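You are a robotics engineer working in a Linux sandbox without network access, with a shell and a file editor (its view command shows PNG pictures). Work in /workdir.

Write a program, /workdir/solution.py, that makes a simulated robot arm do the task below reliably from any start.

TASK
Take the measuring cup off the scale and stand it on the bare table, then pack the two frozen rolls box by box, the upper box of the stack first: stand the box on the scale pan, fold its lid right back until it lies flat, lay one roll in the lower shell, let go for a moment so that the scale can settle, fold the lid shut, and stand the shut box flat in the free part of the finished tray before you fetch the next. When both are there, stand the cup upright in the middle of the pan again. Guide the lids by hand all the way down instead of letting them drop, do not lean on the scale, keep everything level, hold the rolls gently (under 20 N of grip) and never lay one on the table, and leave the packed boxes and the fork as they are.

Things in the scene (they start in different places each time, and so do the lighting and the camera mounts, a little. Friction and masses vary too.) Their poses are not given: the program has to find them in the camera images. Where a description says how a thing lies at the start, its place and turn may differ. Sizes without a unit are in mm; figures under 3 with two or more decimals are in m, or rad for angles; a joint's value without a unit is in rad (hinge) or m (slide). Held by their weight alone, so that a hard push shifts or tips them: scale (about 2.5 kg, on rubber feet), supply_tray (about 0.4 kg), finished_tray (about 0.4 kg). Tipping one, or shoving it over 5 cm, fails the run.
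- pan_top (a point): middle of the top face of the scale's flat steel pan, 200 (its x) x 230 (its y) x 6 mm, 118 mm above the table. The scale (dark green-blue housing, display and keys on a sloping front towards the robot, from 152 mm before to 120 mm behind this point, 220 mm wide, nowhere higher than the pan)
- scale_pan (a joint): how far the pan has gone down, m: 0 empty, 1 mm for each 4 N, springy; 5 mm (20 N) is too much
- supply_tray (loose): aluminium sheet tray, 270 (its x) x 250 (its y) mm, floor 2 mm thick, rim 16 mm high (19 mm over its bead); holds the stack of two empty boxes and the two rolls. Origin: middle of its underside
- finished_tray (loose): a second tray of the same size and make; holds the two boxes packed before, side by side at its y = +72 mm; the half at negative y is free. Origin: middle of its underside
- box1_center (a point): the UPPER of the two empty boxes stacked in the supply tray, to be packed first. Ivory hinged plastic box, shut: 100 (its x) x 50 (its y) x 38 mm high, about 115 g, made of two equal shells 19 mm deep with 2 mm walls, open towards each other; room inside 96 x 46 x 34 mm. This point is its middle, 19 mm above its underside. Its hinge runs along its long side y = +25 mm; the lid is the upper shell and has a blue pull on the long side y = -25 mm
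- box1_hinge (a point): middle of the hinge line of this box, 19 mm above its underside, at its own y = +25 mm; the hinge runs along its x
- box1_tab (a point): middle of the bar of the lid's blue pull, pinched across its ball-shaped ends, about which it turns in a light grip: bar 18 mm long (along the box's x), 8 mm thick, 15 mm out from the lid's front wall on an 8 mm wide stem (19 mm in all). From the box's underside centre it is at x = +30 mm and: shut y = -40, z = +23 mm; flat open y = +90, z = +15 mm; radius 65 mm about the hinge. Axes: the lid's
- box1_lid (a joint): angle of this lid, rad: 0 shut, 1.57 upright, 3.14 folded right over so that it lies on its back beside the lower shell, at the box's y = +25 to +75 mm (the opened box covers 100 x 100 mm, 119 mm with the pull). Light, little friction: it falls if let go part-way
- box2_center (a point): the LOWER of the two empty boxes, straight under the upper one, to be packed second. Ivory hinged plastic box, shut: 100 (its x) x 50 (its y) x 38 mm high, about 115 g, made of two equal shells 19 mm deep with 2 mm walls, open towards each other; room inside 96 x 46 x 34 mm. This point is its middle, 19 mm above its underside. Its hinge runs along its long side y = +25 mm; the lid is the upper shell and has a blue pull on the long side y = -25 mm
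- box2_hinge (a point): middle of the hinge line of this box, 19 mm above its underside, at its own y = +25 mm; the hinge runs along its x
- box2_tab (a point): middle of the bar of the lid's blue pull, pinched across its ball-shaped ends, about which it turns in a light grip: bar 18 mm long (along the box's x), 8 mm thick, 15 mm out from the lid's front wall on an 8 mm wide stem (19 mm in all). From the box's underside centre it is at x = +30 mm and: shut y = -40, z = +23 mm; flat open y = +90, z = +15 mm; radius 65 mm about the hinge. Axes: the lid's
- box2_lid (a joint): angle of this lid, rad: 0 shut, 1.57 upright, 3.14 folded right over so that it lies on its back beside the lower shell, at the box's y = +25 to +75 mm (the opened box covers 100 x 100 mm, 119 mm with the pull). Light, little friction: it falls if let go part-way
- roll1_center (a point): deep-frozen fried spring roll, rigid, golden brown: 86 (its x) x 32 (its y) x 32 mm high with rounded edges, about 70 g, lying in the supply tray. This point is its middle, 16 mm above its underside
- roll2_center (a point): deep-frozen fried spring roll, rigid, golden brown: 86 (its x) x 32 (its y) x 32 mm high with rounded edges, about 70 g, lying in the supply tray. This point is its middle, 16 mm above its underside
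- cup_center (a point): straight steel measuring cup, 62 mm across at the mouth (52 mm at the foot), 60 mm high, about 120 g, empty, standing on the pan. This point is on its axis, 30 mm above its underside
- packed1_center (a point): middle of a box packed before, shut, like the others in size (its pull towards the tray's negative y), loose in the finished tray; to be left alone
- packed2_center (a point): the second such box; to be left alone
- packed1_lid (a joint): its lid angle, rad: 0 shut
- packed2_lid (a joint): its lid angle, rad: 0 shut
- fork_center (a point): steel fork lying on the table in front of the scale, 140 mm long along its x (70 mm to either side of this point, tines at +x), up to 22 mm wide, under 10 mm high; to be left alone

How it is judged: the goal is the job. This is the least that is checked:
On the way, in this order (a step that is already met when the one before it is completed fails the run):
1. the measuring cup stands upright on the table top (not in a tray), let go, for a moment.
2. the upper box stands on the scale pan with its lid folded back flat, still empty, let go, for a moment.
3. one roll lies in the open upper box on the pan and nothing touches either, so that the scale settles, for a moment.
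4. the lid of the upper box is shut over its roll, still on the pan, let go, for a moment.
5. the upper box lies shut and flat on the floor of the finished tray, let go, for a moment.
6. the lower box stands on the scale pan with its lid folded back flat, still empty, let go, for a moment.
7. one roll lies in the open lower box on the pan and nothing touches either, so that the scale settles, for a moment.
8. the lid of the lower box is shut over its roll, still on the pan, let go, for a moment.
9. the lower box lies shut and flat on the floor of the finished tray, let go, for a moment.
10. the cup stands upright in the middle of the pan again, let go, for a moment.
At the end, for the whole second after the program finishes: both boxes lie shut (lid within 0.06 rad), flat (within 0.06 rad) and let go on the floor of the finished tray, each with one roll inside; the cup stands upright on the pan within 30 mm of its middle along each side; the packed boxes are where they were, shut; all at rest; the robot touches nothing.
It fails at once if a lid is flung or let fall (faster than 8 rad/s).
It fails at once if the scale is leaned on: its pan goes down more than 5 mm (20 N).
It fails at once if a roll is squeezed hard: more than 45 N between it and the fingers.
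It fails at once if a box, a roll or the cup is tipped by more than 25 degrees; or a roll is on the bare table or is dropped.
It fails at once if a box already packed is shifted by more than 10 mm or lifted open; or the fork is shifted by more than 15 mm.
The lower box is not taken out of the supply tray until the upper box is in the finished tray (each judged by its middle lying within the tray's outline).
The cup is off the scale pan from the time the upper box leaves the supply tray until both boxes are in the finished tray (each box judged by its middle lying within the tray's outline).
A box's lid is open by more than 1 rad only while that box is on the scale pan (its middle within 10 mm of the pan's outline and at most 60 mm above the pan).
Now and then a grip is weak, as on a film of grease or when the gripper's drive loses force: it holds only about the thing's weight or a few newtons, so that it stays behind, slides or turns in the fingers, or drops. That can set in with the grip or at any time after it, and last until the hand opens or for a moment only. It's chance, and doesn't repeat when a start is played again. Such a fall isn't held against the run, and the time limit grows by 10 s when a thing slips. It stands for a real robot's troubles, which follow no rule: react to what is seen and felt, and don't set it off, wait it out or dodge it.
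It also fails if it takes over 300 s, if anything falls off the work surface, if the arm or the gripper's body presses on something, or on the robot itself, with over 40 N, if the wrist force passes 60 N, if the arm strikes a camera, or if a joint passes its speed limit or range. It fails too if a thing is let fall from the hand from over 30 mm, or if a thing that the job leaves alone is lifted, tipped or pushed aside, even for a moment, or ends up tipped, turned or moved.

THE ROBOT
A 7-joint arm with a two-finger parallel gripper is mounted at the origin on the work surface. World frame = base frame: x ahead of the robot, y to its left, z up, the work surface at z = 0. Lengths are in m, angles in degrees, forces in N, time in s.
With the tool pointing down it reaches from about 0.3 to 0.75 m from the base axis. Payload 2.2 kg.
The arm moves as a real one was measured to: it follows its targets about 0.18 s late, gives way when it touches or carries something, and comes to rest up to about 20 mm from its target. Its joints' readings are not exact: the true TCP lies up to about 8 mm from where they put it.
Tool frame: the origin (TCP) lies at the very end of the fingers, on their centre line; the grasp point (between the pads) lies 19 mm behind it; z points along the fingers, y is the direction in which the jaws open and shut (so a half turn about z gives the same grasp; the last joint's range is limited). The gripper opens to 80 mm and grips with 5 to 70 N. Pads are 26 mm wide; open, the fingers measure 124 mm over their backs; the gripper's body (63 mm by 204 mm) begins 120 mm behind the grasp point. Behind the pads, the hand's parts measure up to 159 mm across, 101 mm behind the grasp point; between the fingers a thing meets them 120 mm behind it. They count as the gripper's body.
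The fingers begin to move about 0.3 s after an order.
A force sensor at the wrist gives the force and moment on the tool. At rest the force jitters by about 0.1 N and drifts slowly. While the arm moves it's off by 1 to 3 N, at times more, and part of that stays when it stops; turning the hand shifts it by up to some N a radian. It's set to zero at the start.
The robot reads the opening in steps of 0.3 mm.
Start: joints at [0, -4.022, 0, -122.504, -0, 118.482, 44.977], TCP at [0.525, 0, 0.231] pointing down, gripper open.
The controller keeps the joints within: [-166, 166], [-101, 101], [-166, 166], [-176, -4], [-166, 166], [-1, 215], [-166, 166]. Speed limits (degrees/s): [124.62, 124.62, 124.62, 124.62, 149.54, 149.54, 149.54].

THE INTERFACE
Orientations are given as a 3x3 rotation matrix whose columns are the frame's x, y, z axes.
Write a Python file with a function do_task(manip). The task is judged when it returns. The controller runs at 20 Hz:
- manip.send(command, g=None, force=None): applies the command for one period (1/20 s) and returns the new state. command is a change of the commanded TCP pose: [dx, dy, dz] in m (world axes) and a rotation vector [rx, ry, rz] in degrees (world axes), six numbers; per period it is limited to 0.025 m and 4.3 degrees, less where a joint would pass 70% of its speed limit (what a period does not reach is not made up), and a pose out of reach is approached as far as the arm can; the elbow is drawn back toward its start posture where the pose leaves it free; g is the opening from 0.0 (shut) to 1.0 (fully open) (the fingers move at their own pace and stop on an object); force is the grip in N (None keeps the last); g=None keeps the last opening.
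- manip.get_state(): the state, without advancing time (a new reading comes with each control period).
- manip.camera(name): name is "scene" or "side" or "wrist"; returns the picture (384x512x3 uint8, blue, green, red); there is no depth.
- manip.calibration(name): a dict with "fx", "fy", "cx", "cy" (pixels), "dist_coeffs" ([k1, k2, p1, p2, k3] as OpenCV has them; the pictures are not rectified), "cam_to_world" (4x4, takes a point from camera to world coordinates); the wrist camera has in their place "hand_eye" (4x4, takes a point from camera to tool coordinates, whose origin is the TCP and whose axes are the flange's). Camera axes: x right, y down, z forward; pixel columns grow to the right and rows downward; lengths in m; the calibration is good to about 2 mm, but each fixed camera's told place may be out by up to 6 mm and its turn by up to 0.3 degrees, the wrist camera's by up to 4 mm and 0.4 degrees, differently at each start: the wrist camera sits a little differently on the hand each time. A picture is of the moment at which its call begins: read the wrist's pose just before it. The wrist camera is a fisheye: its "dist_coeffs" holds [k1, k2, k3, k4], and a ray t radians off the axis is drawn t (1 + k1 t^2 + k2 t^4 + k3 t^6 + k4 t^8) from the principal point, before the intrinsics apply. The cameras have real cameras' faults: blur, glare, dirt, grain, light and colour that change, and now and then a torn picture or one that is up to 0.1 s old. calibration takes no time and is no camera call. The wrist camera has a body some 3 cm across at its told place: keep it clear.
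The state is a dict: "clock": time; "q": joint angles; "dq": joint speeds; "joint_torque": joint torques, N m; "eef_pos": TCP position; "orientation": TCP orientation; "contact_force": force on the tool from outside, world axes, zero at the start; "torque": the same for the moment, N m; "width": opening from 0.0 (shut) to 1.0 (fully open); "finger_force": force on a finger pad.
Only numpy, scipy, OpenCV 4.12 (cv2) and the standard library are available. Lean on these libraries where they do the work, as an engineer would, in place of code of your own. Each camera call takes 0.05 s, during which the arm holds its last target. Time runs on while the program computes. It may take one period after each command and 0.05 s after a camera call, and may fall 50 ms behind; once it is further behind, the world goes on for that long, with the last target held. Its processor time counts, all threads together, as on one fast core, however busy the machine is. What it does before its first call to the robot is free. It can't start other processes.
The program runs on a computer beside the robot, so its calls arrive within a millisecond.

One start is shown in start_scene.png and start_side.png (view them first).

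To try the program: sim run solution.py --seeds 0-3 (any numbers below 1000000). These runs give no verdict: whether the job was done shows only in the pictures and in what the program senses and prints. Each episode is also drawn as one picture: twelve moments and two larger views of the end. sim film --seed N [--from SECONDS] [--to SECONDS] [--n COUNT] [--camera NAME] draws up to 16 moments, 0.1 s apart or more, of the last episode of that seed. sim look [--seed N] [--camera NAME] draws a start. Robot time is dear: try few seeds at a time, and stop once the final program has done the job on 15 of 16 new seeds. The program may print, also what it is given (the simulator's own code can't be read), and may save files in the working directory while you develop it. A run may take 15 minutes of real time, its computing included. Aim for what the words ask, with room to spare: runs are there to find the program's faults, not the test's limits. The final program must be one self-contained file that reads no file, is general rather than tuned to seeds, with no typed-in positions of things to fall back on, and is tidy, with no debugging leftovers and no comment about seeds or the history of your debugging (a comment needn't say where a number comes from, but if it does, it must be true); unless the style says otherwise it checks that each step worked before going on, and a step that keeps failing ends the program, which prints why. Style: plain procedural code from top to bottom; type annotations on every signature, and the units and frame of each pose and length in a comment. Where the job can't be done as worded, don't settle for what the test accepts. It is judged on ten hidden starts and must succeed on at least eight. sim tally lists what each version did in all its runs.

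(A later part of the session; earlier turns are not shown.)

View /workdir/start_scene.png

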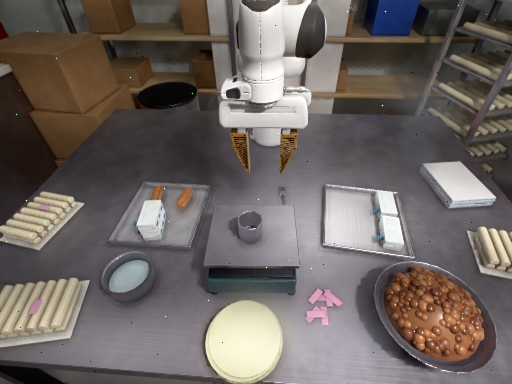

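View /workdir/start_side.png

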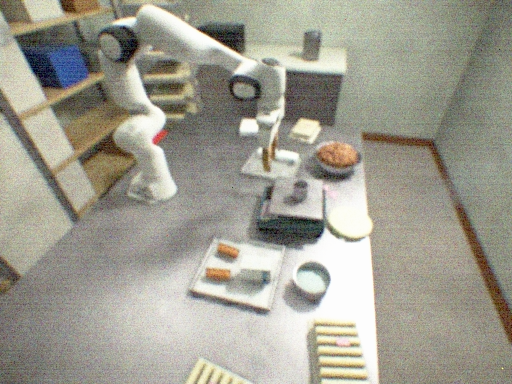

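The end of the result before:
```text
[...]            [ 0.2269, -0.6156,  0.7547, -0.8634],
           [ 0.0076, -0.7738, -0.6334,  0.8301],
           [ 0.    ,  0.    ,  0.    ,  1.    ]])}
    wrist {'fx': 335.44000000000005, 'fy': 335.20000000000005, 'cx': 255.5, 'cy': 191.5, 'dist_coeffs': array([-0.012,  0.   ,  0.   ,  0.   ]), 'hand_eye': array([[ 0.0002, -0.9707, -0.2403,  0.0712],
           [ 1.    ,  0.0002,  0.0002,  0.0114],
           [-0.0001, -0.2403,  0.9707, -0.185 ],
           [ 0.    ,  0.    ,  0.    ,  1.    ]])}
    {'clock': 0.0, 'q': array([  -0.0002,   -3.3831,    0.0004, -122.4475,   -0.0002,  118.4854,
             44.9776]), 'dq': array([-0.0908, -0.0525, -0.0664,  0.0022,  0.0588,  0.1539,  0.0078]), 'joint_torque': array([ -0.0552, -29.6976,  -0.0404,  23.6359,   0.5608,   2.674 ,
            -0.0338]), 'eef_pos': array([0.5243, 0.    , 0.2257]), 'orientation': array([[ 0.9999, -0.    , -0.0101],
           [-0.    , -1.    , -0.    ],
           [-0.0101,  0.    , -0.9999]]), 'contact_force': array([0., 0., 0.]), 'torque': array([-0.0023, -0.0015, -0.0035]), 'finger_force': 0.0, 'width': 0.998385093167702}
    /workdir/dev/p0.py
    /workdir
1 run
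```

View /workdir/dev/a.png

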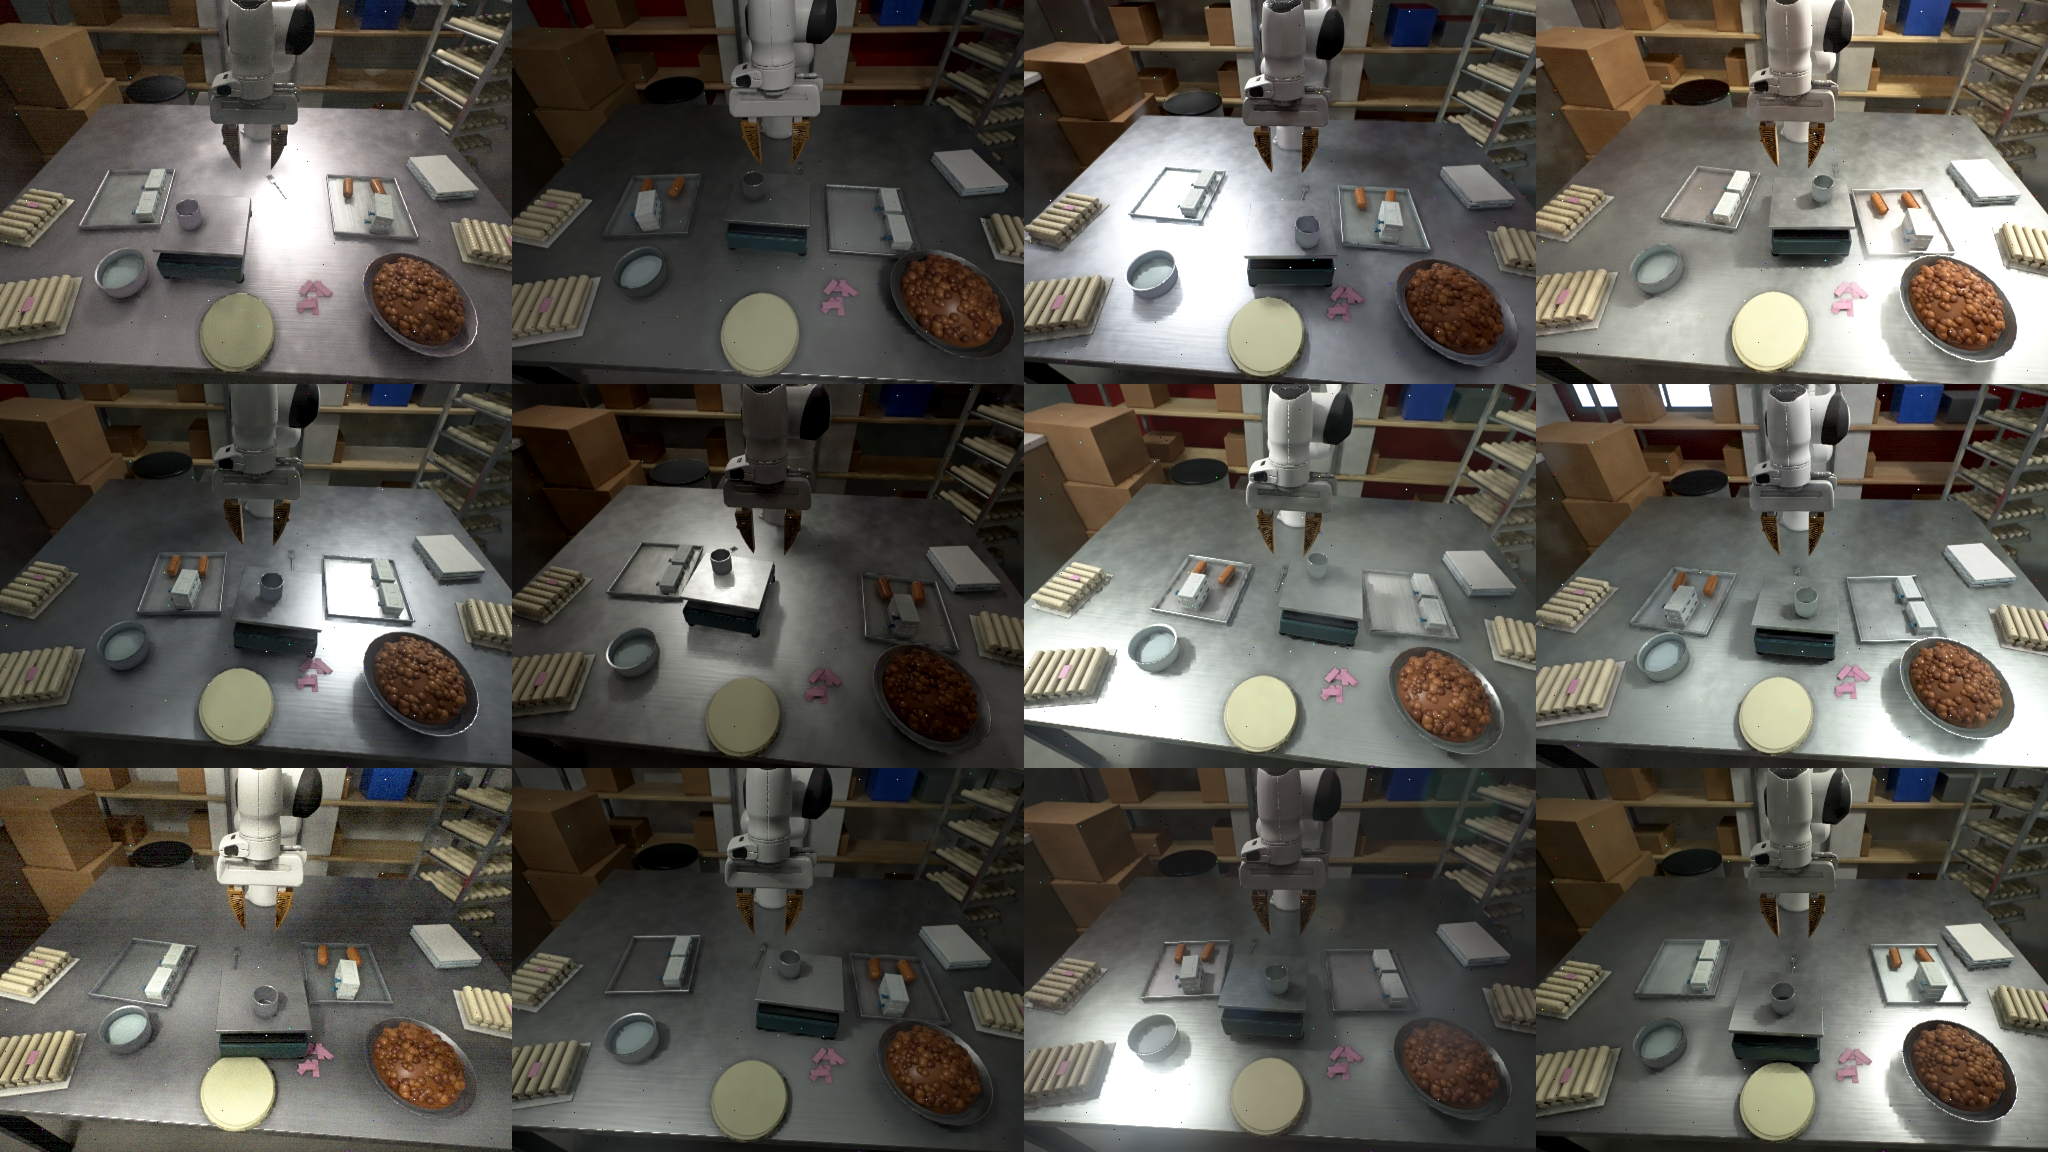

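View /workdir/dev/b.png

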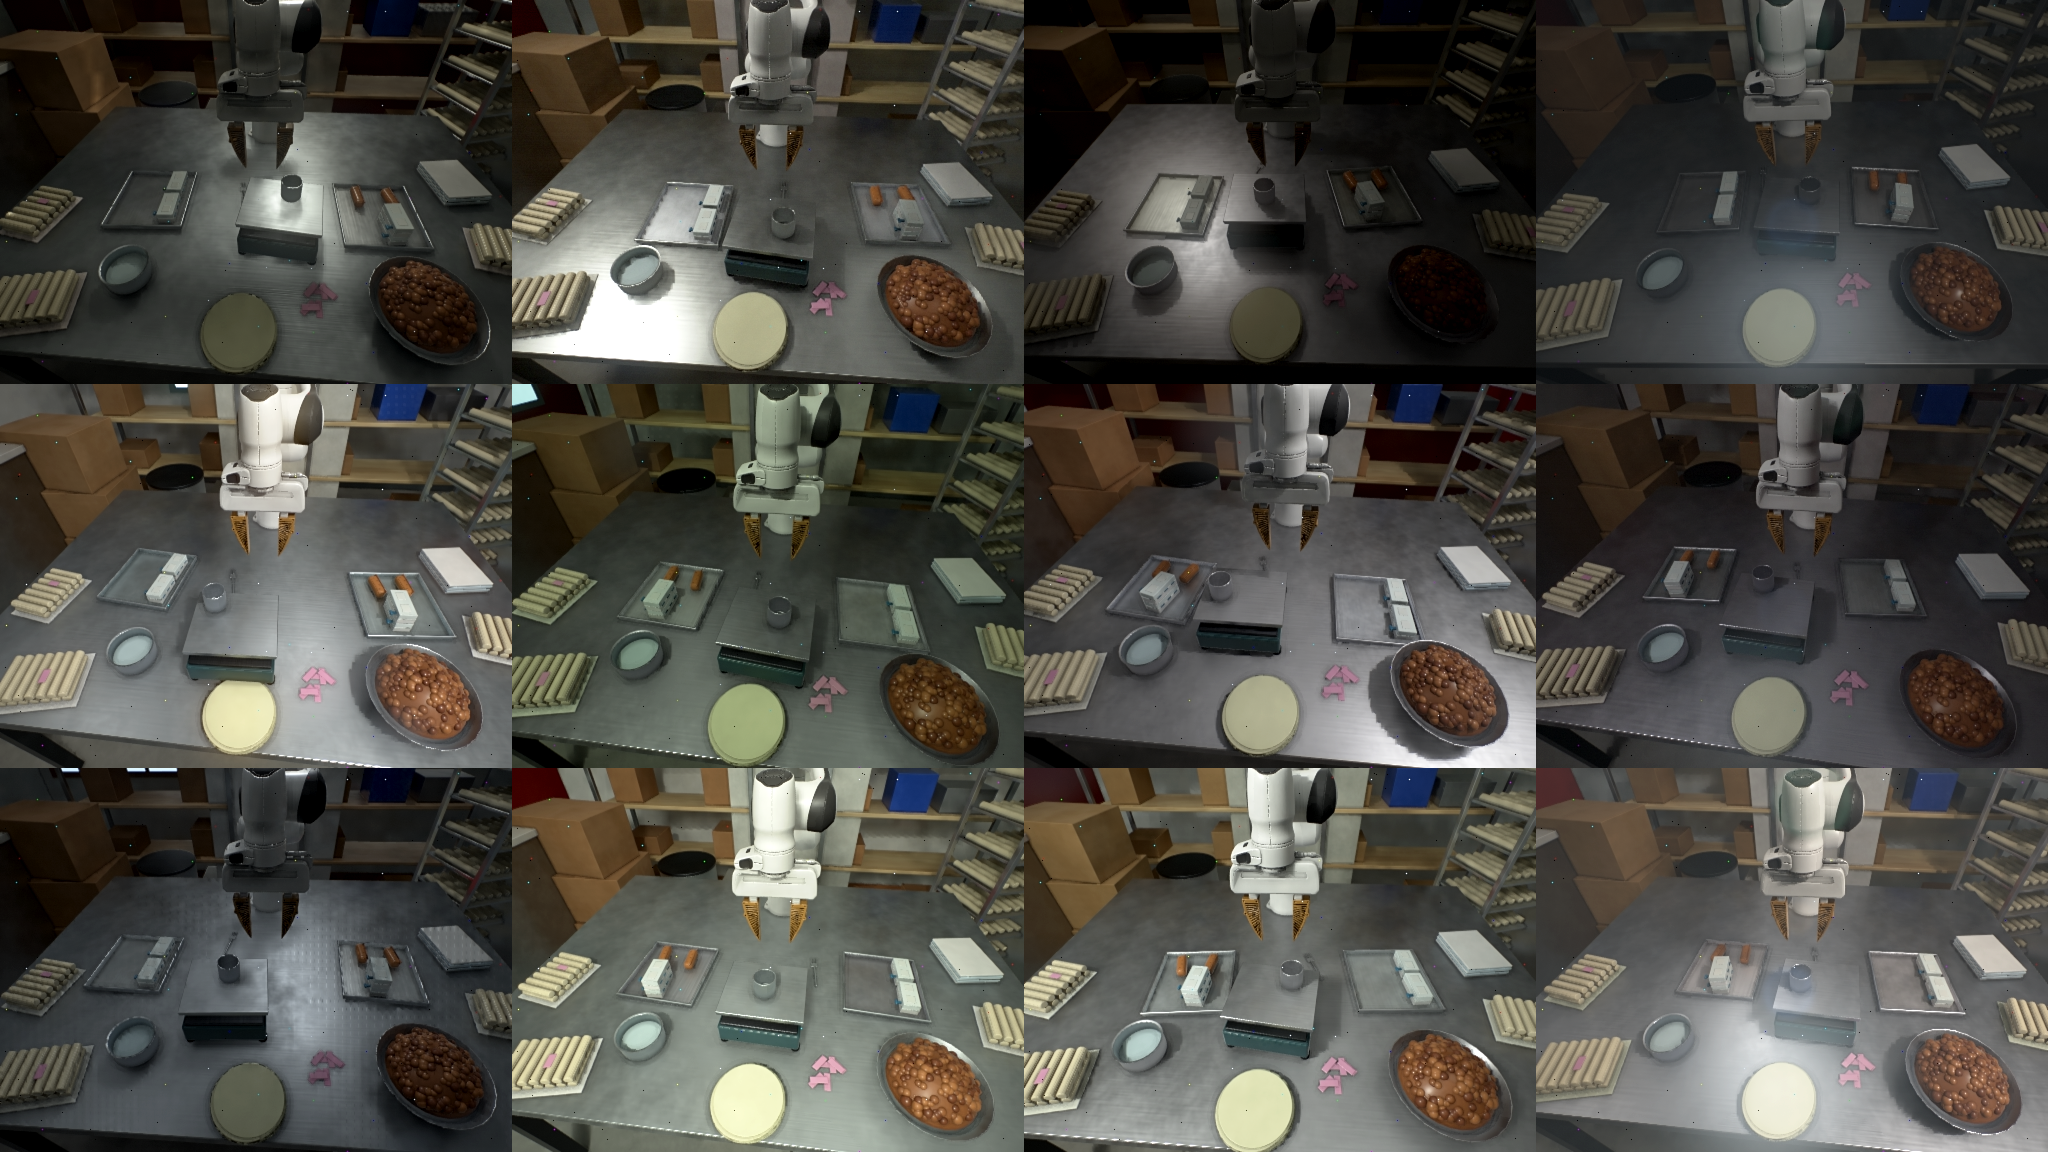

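```bash
cd /workdir; mkdir -p dev/data; cat > dev/p1.py <<'E'
import numpy as np, pickle, cv2
from scipy.spatial.transform import Rotation as Rot
def down(yaw): return Rot.from_euler('z',yaw,degrees=True).as_matrix()@np.diag([1.,-1,-1])
def do_task(m):
    log=[]; shots=[]
    C={'p':np.array([0.525,0,0.231]),'R':down(0)}
    def send(p,R,g=None,f=None,tag=''):
        d=np.r_[p-C['p'],Rot.from_matrix(R@C['R'].T).as_rotvec(degrees=True)]
        s=m.send(d,g,f); C['p']=p.copy();C['R']=R.copy(); s=dict(s); s['cp']=p.copy(); s['cR']=R.copy(); s['tag']=tag; log.append(s)
    def move(p,yaw,T,hold=0.8,tag=''):
        p0=C['p'].copy();R0=C['R'].copy();rv=Rot.from_matrix(down(yaw)@R0.T).as_rotvec();n=int(T*20);p=np.array(p,float)
        for i in range(1,n+1):
            u=i/n; u=u*u*(3-2*u)
            send(p0+u*(p-p0),Rot.from_rotvec(rv*u).as_matrix()@R0,tag=tag)
        for i in range(int(hold*20)): send(C['p'],C['R'],tag=tag)
    def shot(n='wrist'):
        s=m.get_state(); shots.append((n,dict(s),m.camera(n)))
    shot('scene');shot()
    move([0.5,0,0.33],0,1);shot()
    move([0.42,-0.33,0.30],0,2);shot()
    move([0.5,-0.33,0.15],0,1.2);shot()
    move([0.40,-0.33,0.15],0,1.2);shot()
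    move([0.42,-0.33,0.30],0,1.2);shot()
    move([0.42,0.33,0.30],0,3);shot()
    move([0.45,0.33,0.15],0,1.2);shot()
    move([0.45,0.33,0.3],0,1.2)
    move([0.55,0,0.25],0,2);shot()
    move([0.55,0,0.25],90,2);shot()
    for ax in range(3):
        for sg in (1,-1):
            for k in range(4):
                p=C['p'].copy();p[ax]+=sg*0.003; move(p,90,0.05,0.4,tag='step')
    for g in (0.6,0.3,0.0):
        for i in range(20): send(C['p'],C['R'],g,10,tag='grip')
        shot()
    for i in range(25): send(C['p'],C['R'],1,10,tag='grip')
    move([0.55,0,0.25],-90,3);shot();shot('scene')
    pickle.dump((log,shots,{n:m.calibration(n) for n in('scene','wrist')}),open('dev/data/p1.pkl','wb'))
E
sim run dev/p1.py --seeds 0
cat > dev/plot.py <<'E'
import numpy as np,cv2
def plot(panels,t,fn,W=1500,H=220):
    out=[]
    cols=[(0,0,255),(0,160,0),(255,0,0),(0,140,255),(200,0,200),(150,150,0),(0,0,0)]
    for name,Y in panels:
        Y=np.asarray(Y,float).reshape(len(t),-1); im=np.full((H,W,3),255,np.uint8)
        lo,hi=np.nanmin(Y),np.nanmax(Y); hi+=1e-9
        X=(50+(t-t[0])/(t[-1]-t[0])*(W-60)).astype(int)
        for v in np.linspace(lo,hi,5).tolist()+([0] if lo<0<hi else []):
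            y=int(H-15-(v-lo)/(hi-lo)*(H-30)); cv2.line(im,(50,y),(W,y),(220,220,220)); cv2.putText(im,f'{v:.3g}',(0,y),0,.4,(0,0,0))
        for tt in np.linspace(t[0],t[-1],21):
            x=int(50+(tt-t[0])/(t[-1]-t[0])*(W-60)); cv2.line(im,(x,0),(x,H),(235,235,235)); cv2.putText(im,f'{tt:.1f}',(x-10,H-2),0,.35,(0,0,0))
        for k in range(Y.shape[1]):
            y=(H-15-(Y[:,k]-lo)/(hi-lo)*(H-30)).astype(int); cv2.polylines(im,[np.c_[X,y].astype(np.int32)],False,cols[k%7],1,16)
        cv2.putText(im,name,(60,12),0,.5,(0,0,0)); out.append(im)
    cv2.imwrite(fn,np.vstack(out))
E
cat > dev/a1.py <<'E'
import pickle,numpy as np,cv2,sys
sys.path.insert(0,'dev')
from plot import plot
from scipy.spatial.transform import Rotation as Rot
log,shots,cal=pickle.load(open('dev/data/p1.pkl','rb'))
G=lambda k:np.array([s[k] for s in log])
t=G('clock')
er=Rot.from_matrix(G('orientation')@G('cR').transpose(0,2,1)).as_rotvec(degrees=True)
plot([('p',G('eef_pos')),('err mm',np.clip((G('eef_pos')-G('cp'))*1e3,-25,25)),('rot err',np.clip(er,-4,4)),('F',G('contact_force')),('w',G('width')),('ff',G('finger_force'))],t,'dev/a.png')
ims=[s[2] for s in shots]
while len(ims)%4: ims.append(ims[0]*0)
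cv2.imwrite('dev/b.png',np.vstack([np.hstack(ims[i:i+4]) for i in range(0,len(ims),4)]))
E
python3 dev/a1.py
```

View /workdir/dev/a.png

View /workdir/dev/b.png

```text
seed 0: ran (44.95 s)
  peaks (forces smoothed over 0.04 s; joint_speed as a share of its limit): {'wrist_N': 0.95, 'joint_speed': 0.57}
seed 0 drawn, picture: /workdir/pics/film_2_0.png
1 run
```

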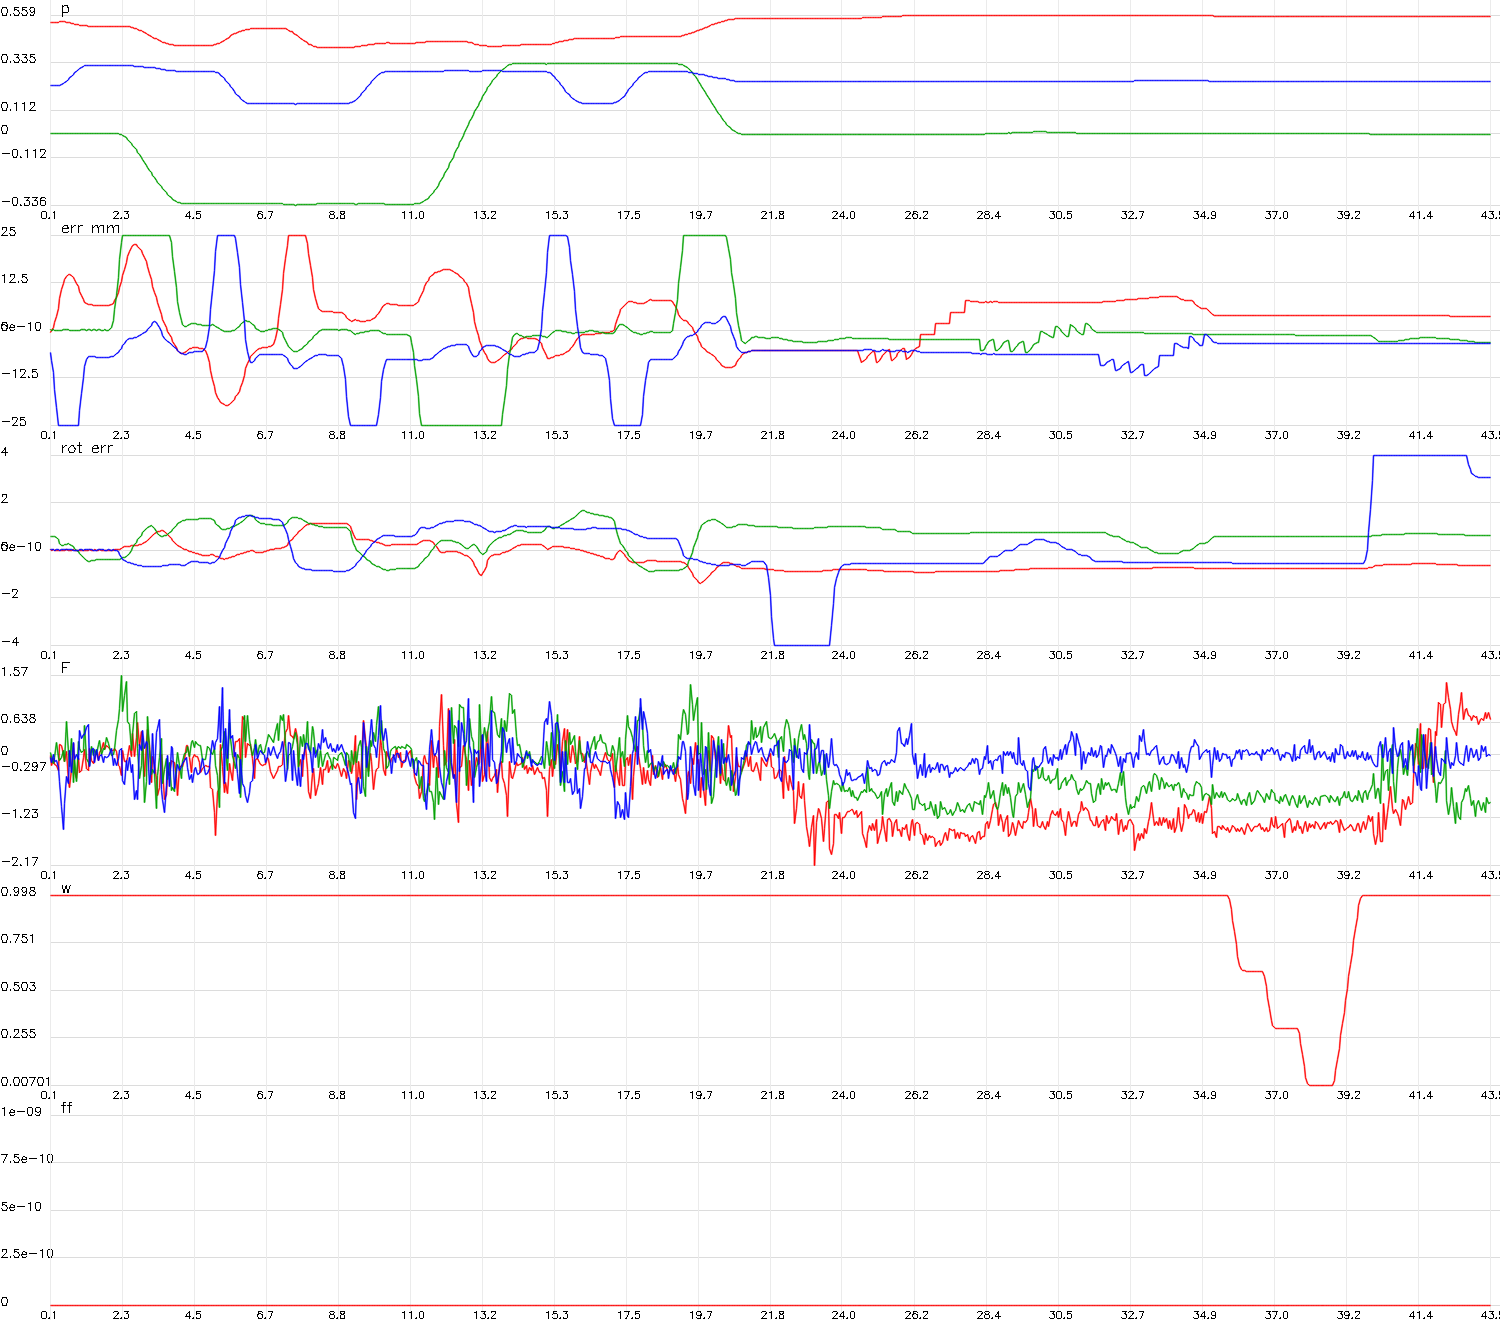

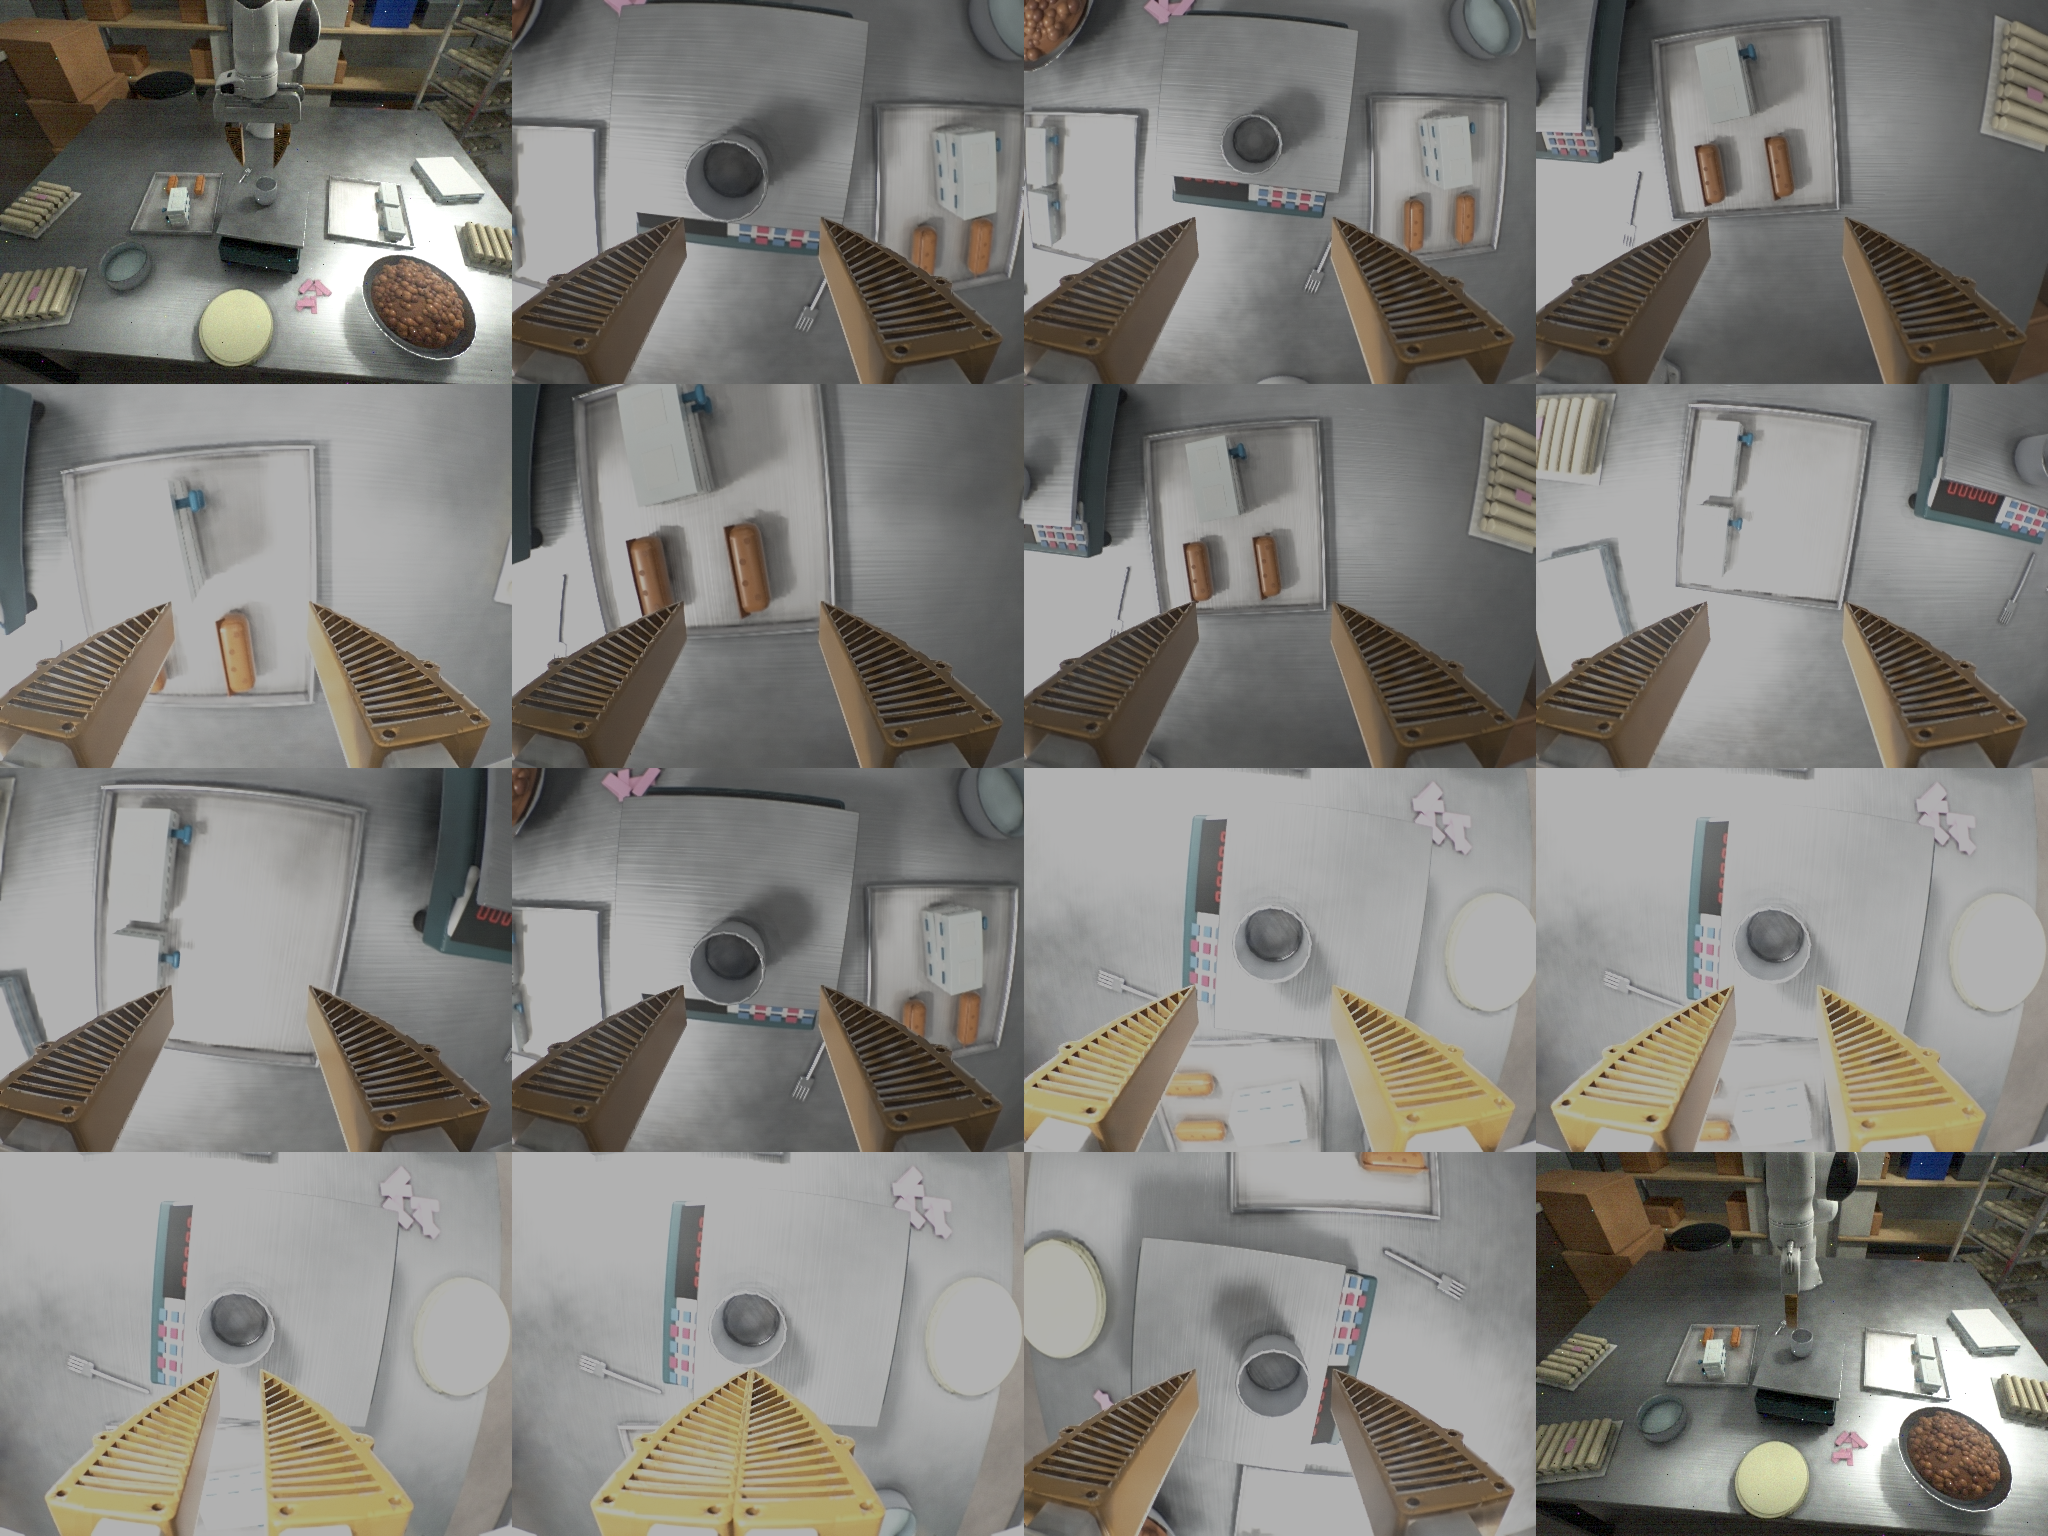

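```bash
cd /workdir; cat > dev/kin.py <<'E'
import numpy as np
from scipy.spatial.transform import Rotation as Rot
DH=[(0,.333,0),(0,0,-90),(0,.316,90),(.0825,0,90),(-.0825,.384,-90),(0,0,90),(.088,0,90)]
def fk(q,L=0.107+0.2):
    T=np.eye(4);ax=[];org=[]
    for (a,d,al),th in zip(DH,q):
        ca,sa=np.cos(np.radians(al)),np.sin(np.radians(al));c,s=np.cos(th),np.sin(th)
        T=T@np.array([[c,-s,0,a],[s*ca,c*ca,-sa,-d*sa],[s*sa,c*sa,ca,d*ca],[0,0,0,1]])
        ax.append(T[:3,2]);org.append(T[:3,3])
    p=T[:3,3]+T[:3,2]*L; R=T[:3,:3]@Rot.from_euler('z',-45,degrees=True).as_matrix()
    ax=np.array(ax);J=np.vstack([np.cross(ax,p-np.array(org)).T,ax.T])
    return p,R,J
E
cat > dev/a2.py <<'E'
import pickle,numpy as np,cv2,sys
sys.path.insert(0,'dev')
from plot import plot
from kin import *
np.set_printoptions(precision=4,suppress=True,linewidth=150)
log,shots,cal=pickle.load(open('dev/data/p1.pkl','rb'))
G=lambda k:np.array([s[k] for s in log])
t=G('clock');q=np.radians(G('q'))
for i in (0,100,300,500):
    p,R,J=fk(q[i],0); print(R.T@(log[i]['eef_pos']-p),Rot.from_matrix(R.T@log[i]['orientation']).as_rotvec(degrees=True))
L=(R.T@(log[i]['eef_pos']-p))[2]
q0=np.radians([0,-4.022,0,-122.504,0,118.482,44.977]);print(fk(q0,L)[:2])
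qc=q0.copy();QC=[]
for s in log:
    for it in range(4):
        p,R,J=fk(qc,L);e=np.r_[s['cp']-p,Rot.from_matrix(s['cR']@R.T).as_rotvec()]
        Jp=np.linalg.pinv(J);qc=qc+Jp@e+(np.eye(7)-Jp@J)@(q0-qc)*0.1*(it<3)
    QC.append(qc)
QC=np.array(QC)
lag=np.array([np.interp(t-0.13,t,QC[:,j]) for j in range(7)]).T
plot([(f'j{j+1} err(lagged) deg, vel/20',np.c_[np.clip(np.degrees(q-lag)[:,j],-2.5,2.5),np.clip(G('dq')[:,j]/20,-2,2)]) for j in range(7)],t,'dev/a.png',H=200)
E
python3 dev/a2.py
```

View /workdir/dev/a.png

```text
[-0.     -0.      0.3123] [ 0.     -0.      0.0228]
[ 0.     -0.      0.3123] [0.     0.     0.0228]
[-0.     -0.      0.3123] [ 0.     -0.      0.0228]
[0.     0.     0.3123] [-0.      0.      0.0228]
(array([ 0.525 , -0.    ,  0.2311]), array([[ 1.    ,  0.0004, -0.    ],
       [ 0.0004, -1.    , -0.    ],
       [ 0.    ,  0.    , -1.    ]]))
```

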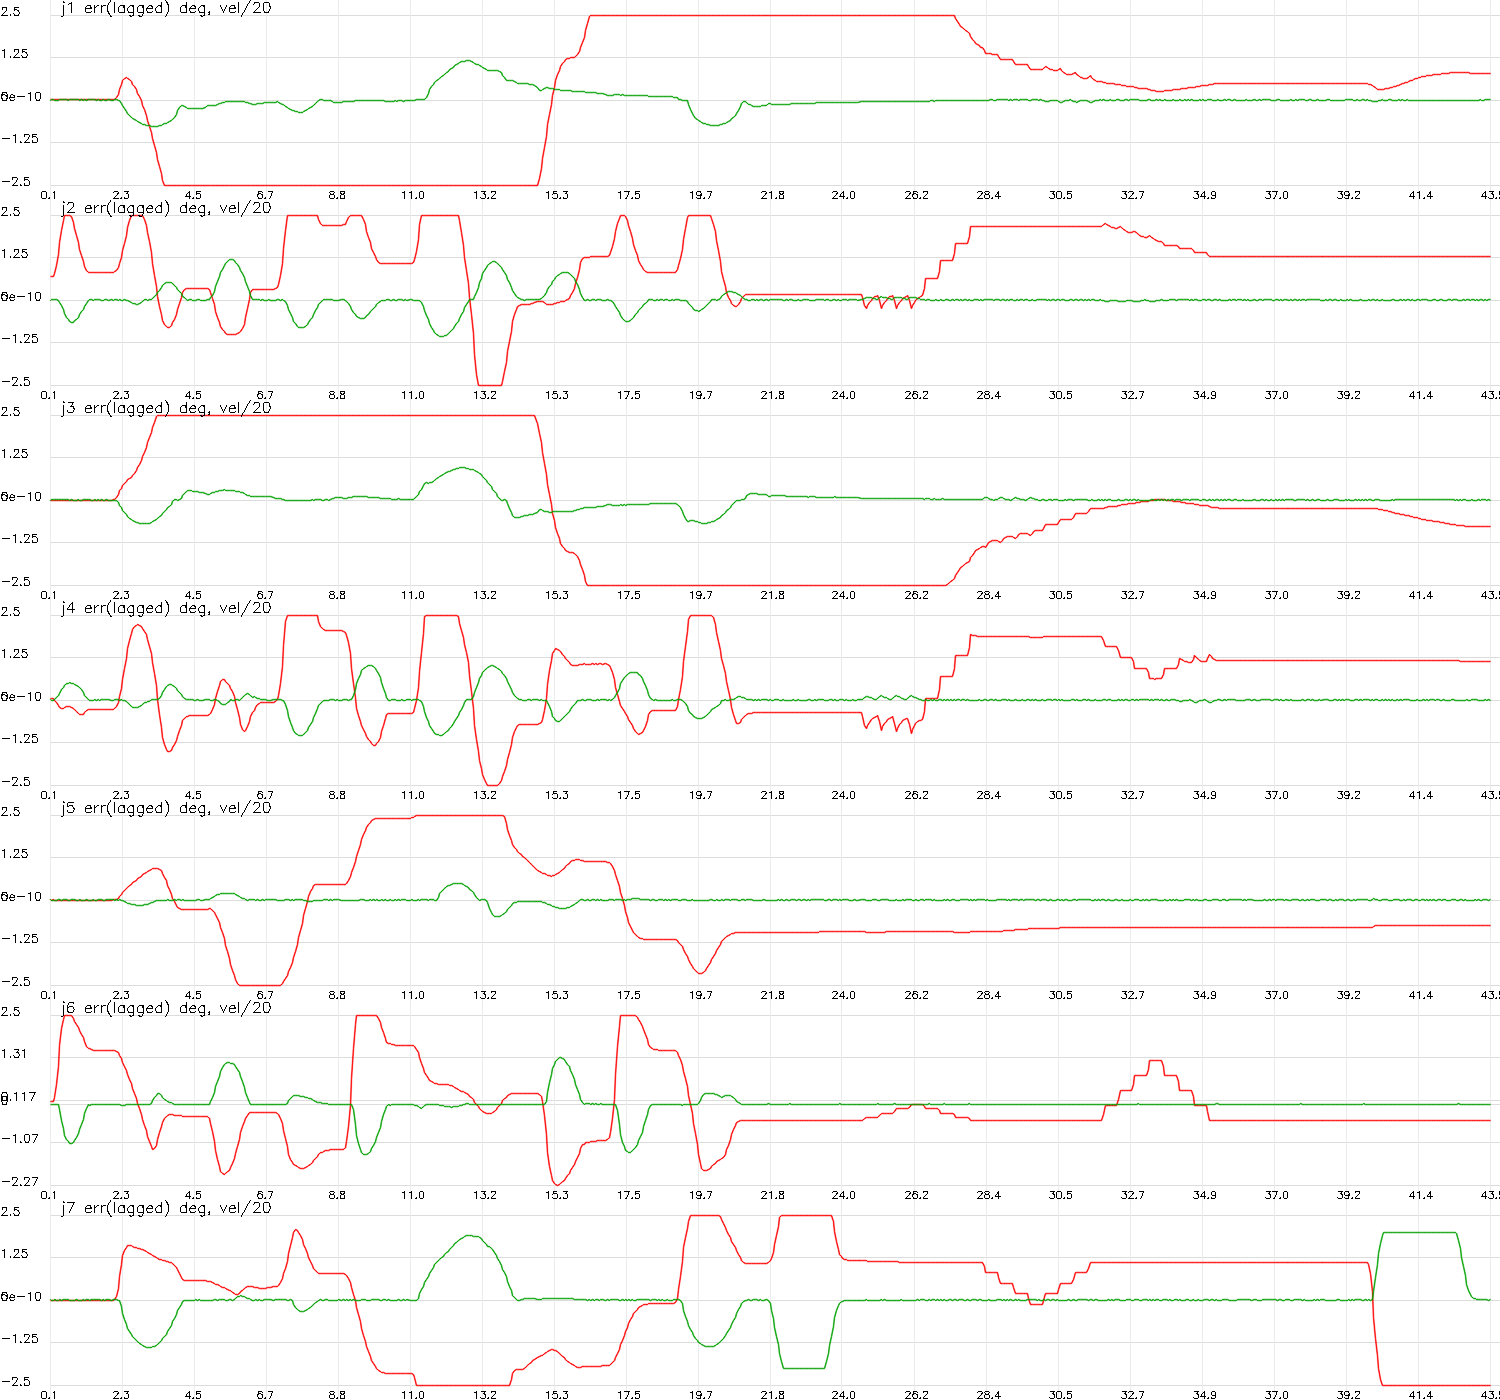

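```bash
cd /workdir; sed -i 's/L=0.107+0.2/L=0.3123/; s/-45,/-44.9772,/' dev/kin.py; cat > dev/a2.py <<'E'
import pickle,numpy as np,cv2,sys
sys.path.insert(0,'dev')
from plot import plot
from kin import *
from scipy.optimize import least_squares
np.set_printoptions(precision=4,suppress=True,linewidth=150)
log,shots,cal=pickle.load(open('dev/data/p1.pkl','rb'))
log=log[:780]
G=lambda k:np.array([s[k] for s in log])
t=G('clock');q=np.radians(G('q'))
q0=np.radians([0,-4.022,0,-122.504,0,118.482,44.977])
def ik(k):
  qc=q0.copy();QC=[]
  for s in log:
    for it in range(3):
        p,R,J=fk(qc);e=np.r_[s['cp']-p,Rot.from_matrix(s['cR']@R.T).as_rotvec()]
        Jp=np.linalg.pinv(J);qc=qc+Jp@e+(np.eye(7)-Jp@J)@(q0-qc)*k*(it<1)
    QC.append(qc)
  return np.array(QC)
best=None
for k in (0.01,0.015,0.02,0.025,0.03,0.04,0.05):
    QC=ik(k);lag=np.array([np.interp(t-0.15,t,QC[:,j]) for j in range(7)]).T
    e=np.degrees(q-lag)[:,[0,2]].std();print(k,e)
    if best is None or e<best[0]:best=(e,k,QC,lag)
e,k,QC,lag=best
# model
tt=np.arange(t[0],t[-1],0.01); idx=np.clip(np.searchsorted(t,tt,'right'),0,len(t)-1)
def sim(u,x0,P):
    off,d,tau,dl=P; uu=np.interp(tt-dl,t,u)+off; x=x0;o=[]
    for v in uu:
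        e=v-x
        if e>d:x+=(e-d)*0.01/tau
        elif e<-d:x+=(e+d)*0.01/tau
        o.append(x)
    return np.interp(t,tt,o)
M=[]
for j in range(7):
    u=np.degrees(QC[:,j]);y=np.degrees(q[:,j])
    r=least_squares(lambda P:sim(u,y[0],P)-y,[0,.5,.1,.05],bounds=([-3,0,.011,-.1],[3,3,1,.3]),diff_step=1e-3);print(j+1,r.x,r.fun.std());M.append(r.fun)
plot([(f'j{j+1} err(lagged) deg, vel/20, resid',np.c_[np.clip(np.degrees(q-lag)[:,j],-2.5,2.5),np.clip(G('dq')[:,j]/20,-2,2),M[j]]) for j in range(7)],t,'dev/a.png',H=200)
E
python3 dev/a2.py
```

View /workdir/dev/a.png

```text
0.01 9.063669072537495
0.015 8.499904081186509
0.02 8.222798165638245
0.025 8.09454358302142
0.03 8.0421191568581
0.04 8.033083133159389
0.05 8.065860012279368
1 [-0.9078  0.1965  0.5238  0.3   ] 7.334877869761966
2 [1.0376 0.7067 0.0624 0.1922] 0.561182301244352
3 [ 0.832  0.     0.011 -0.1  ] 7.224749883984588
4 [0.6344 0.9884 0.1255 0.1035] 0.4154849996255919
5 [-0.1856  0.0049  0.1795 -0.1   ] 1.5973063971173476
6 [0.2535 0.8183 0.0724 0.1379] 0.3603328673940232
7 [-0.8842  1.8277  0.0122  0.1963] 0.637054037161477
```

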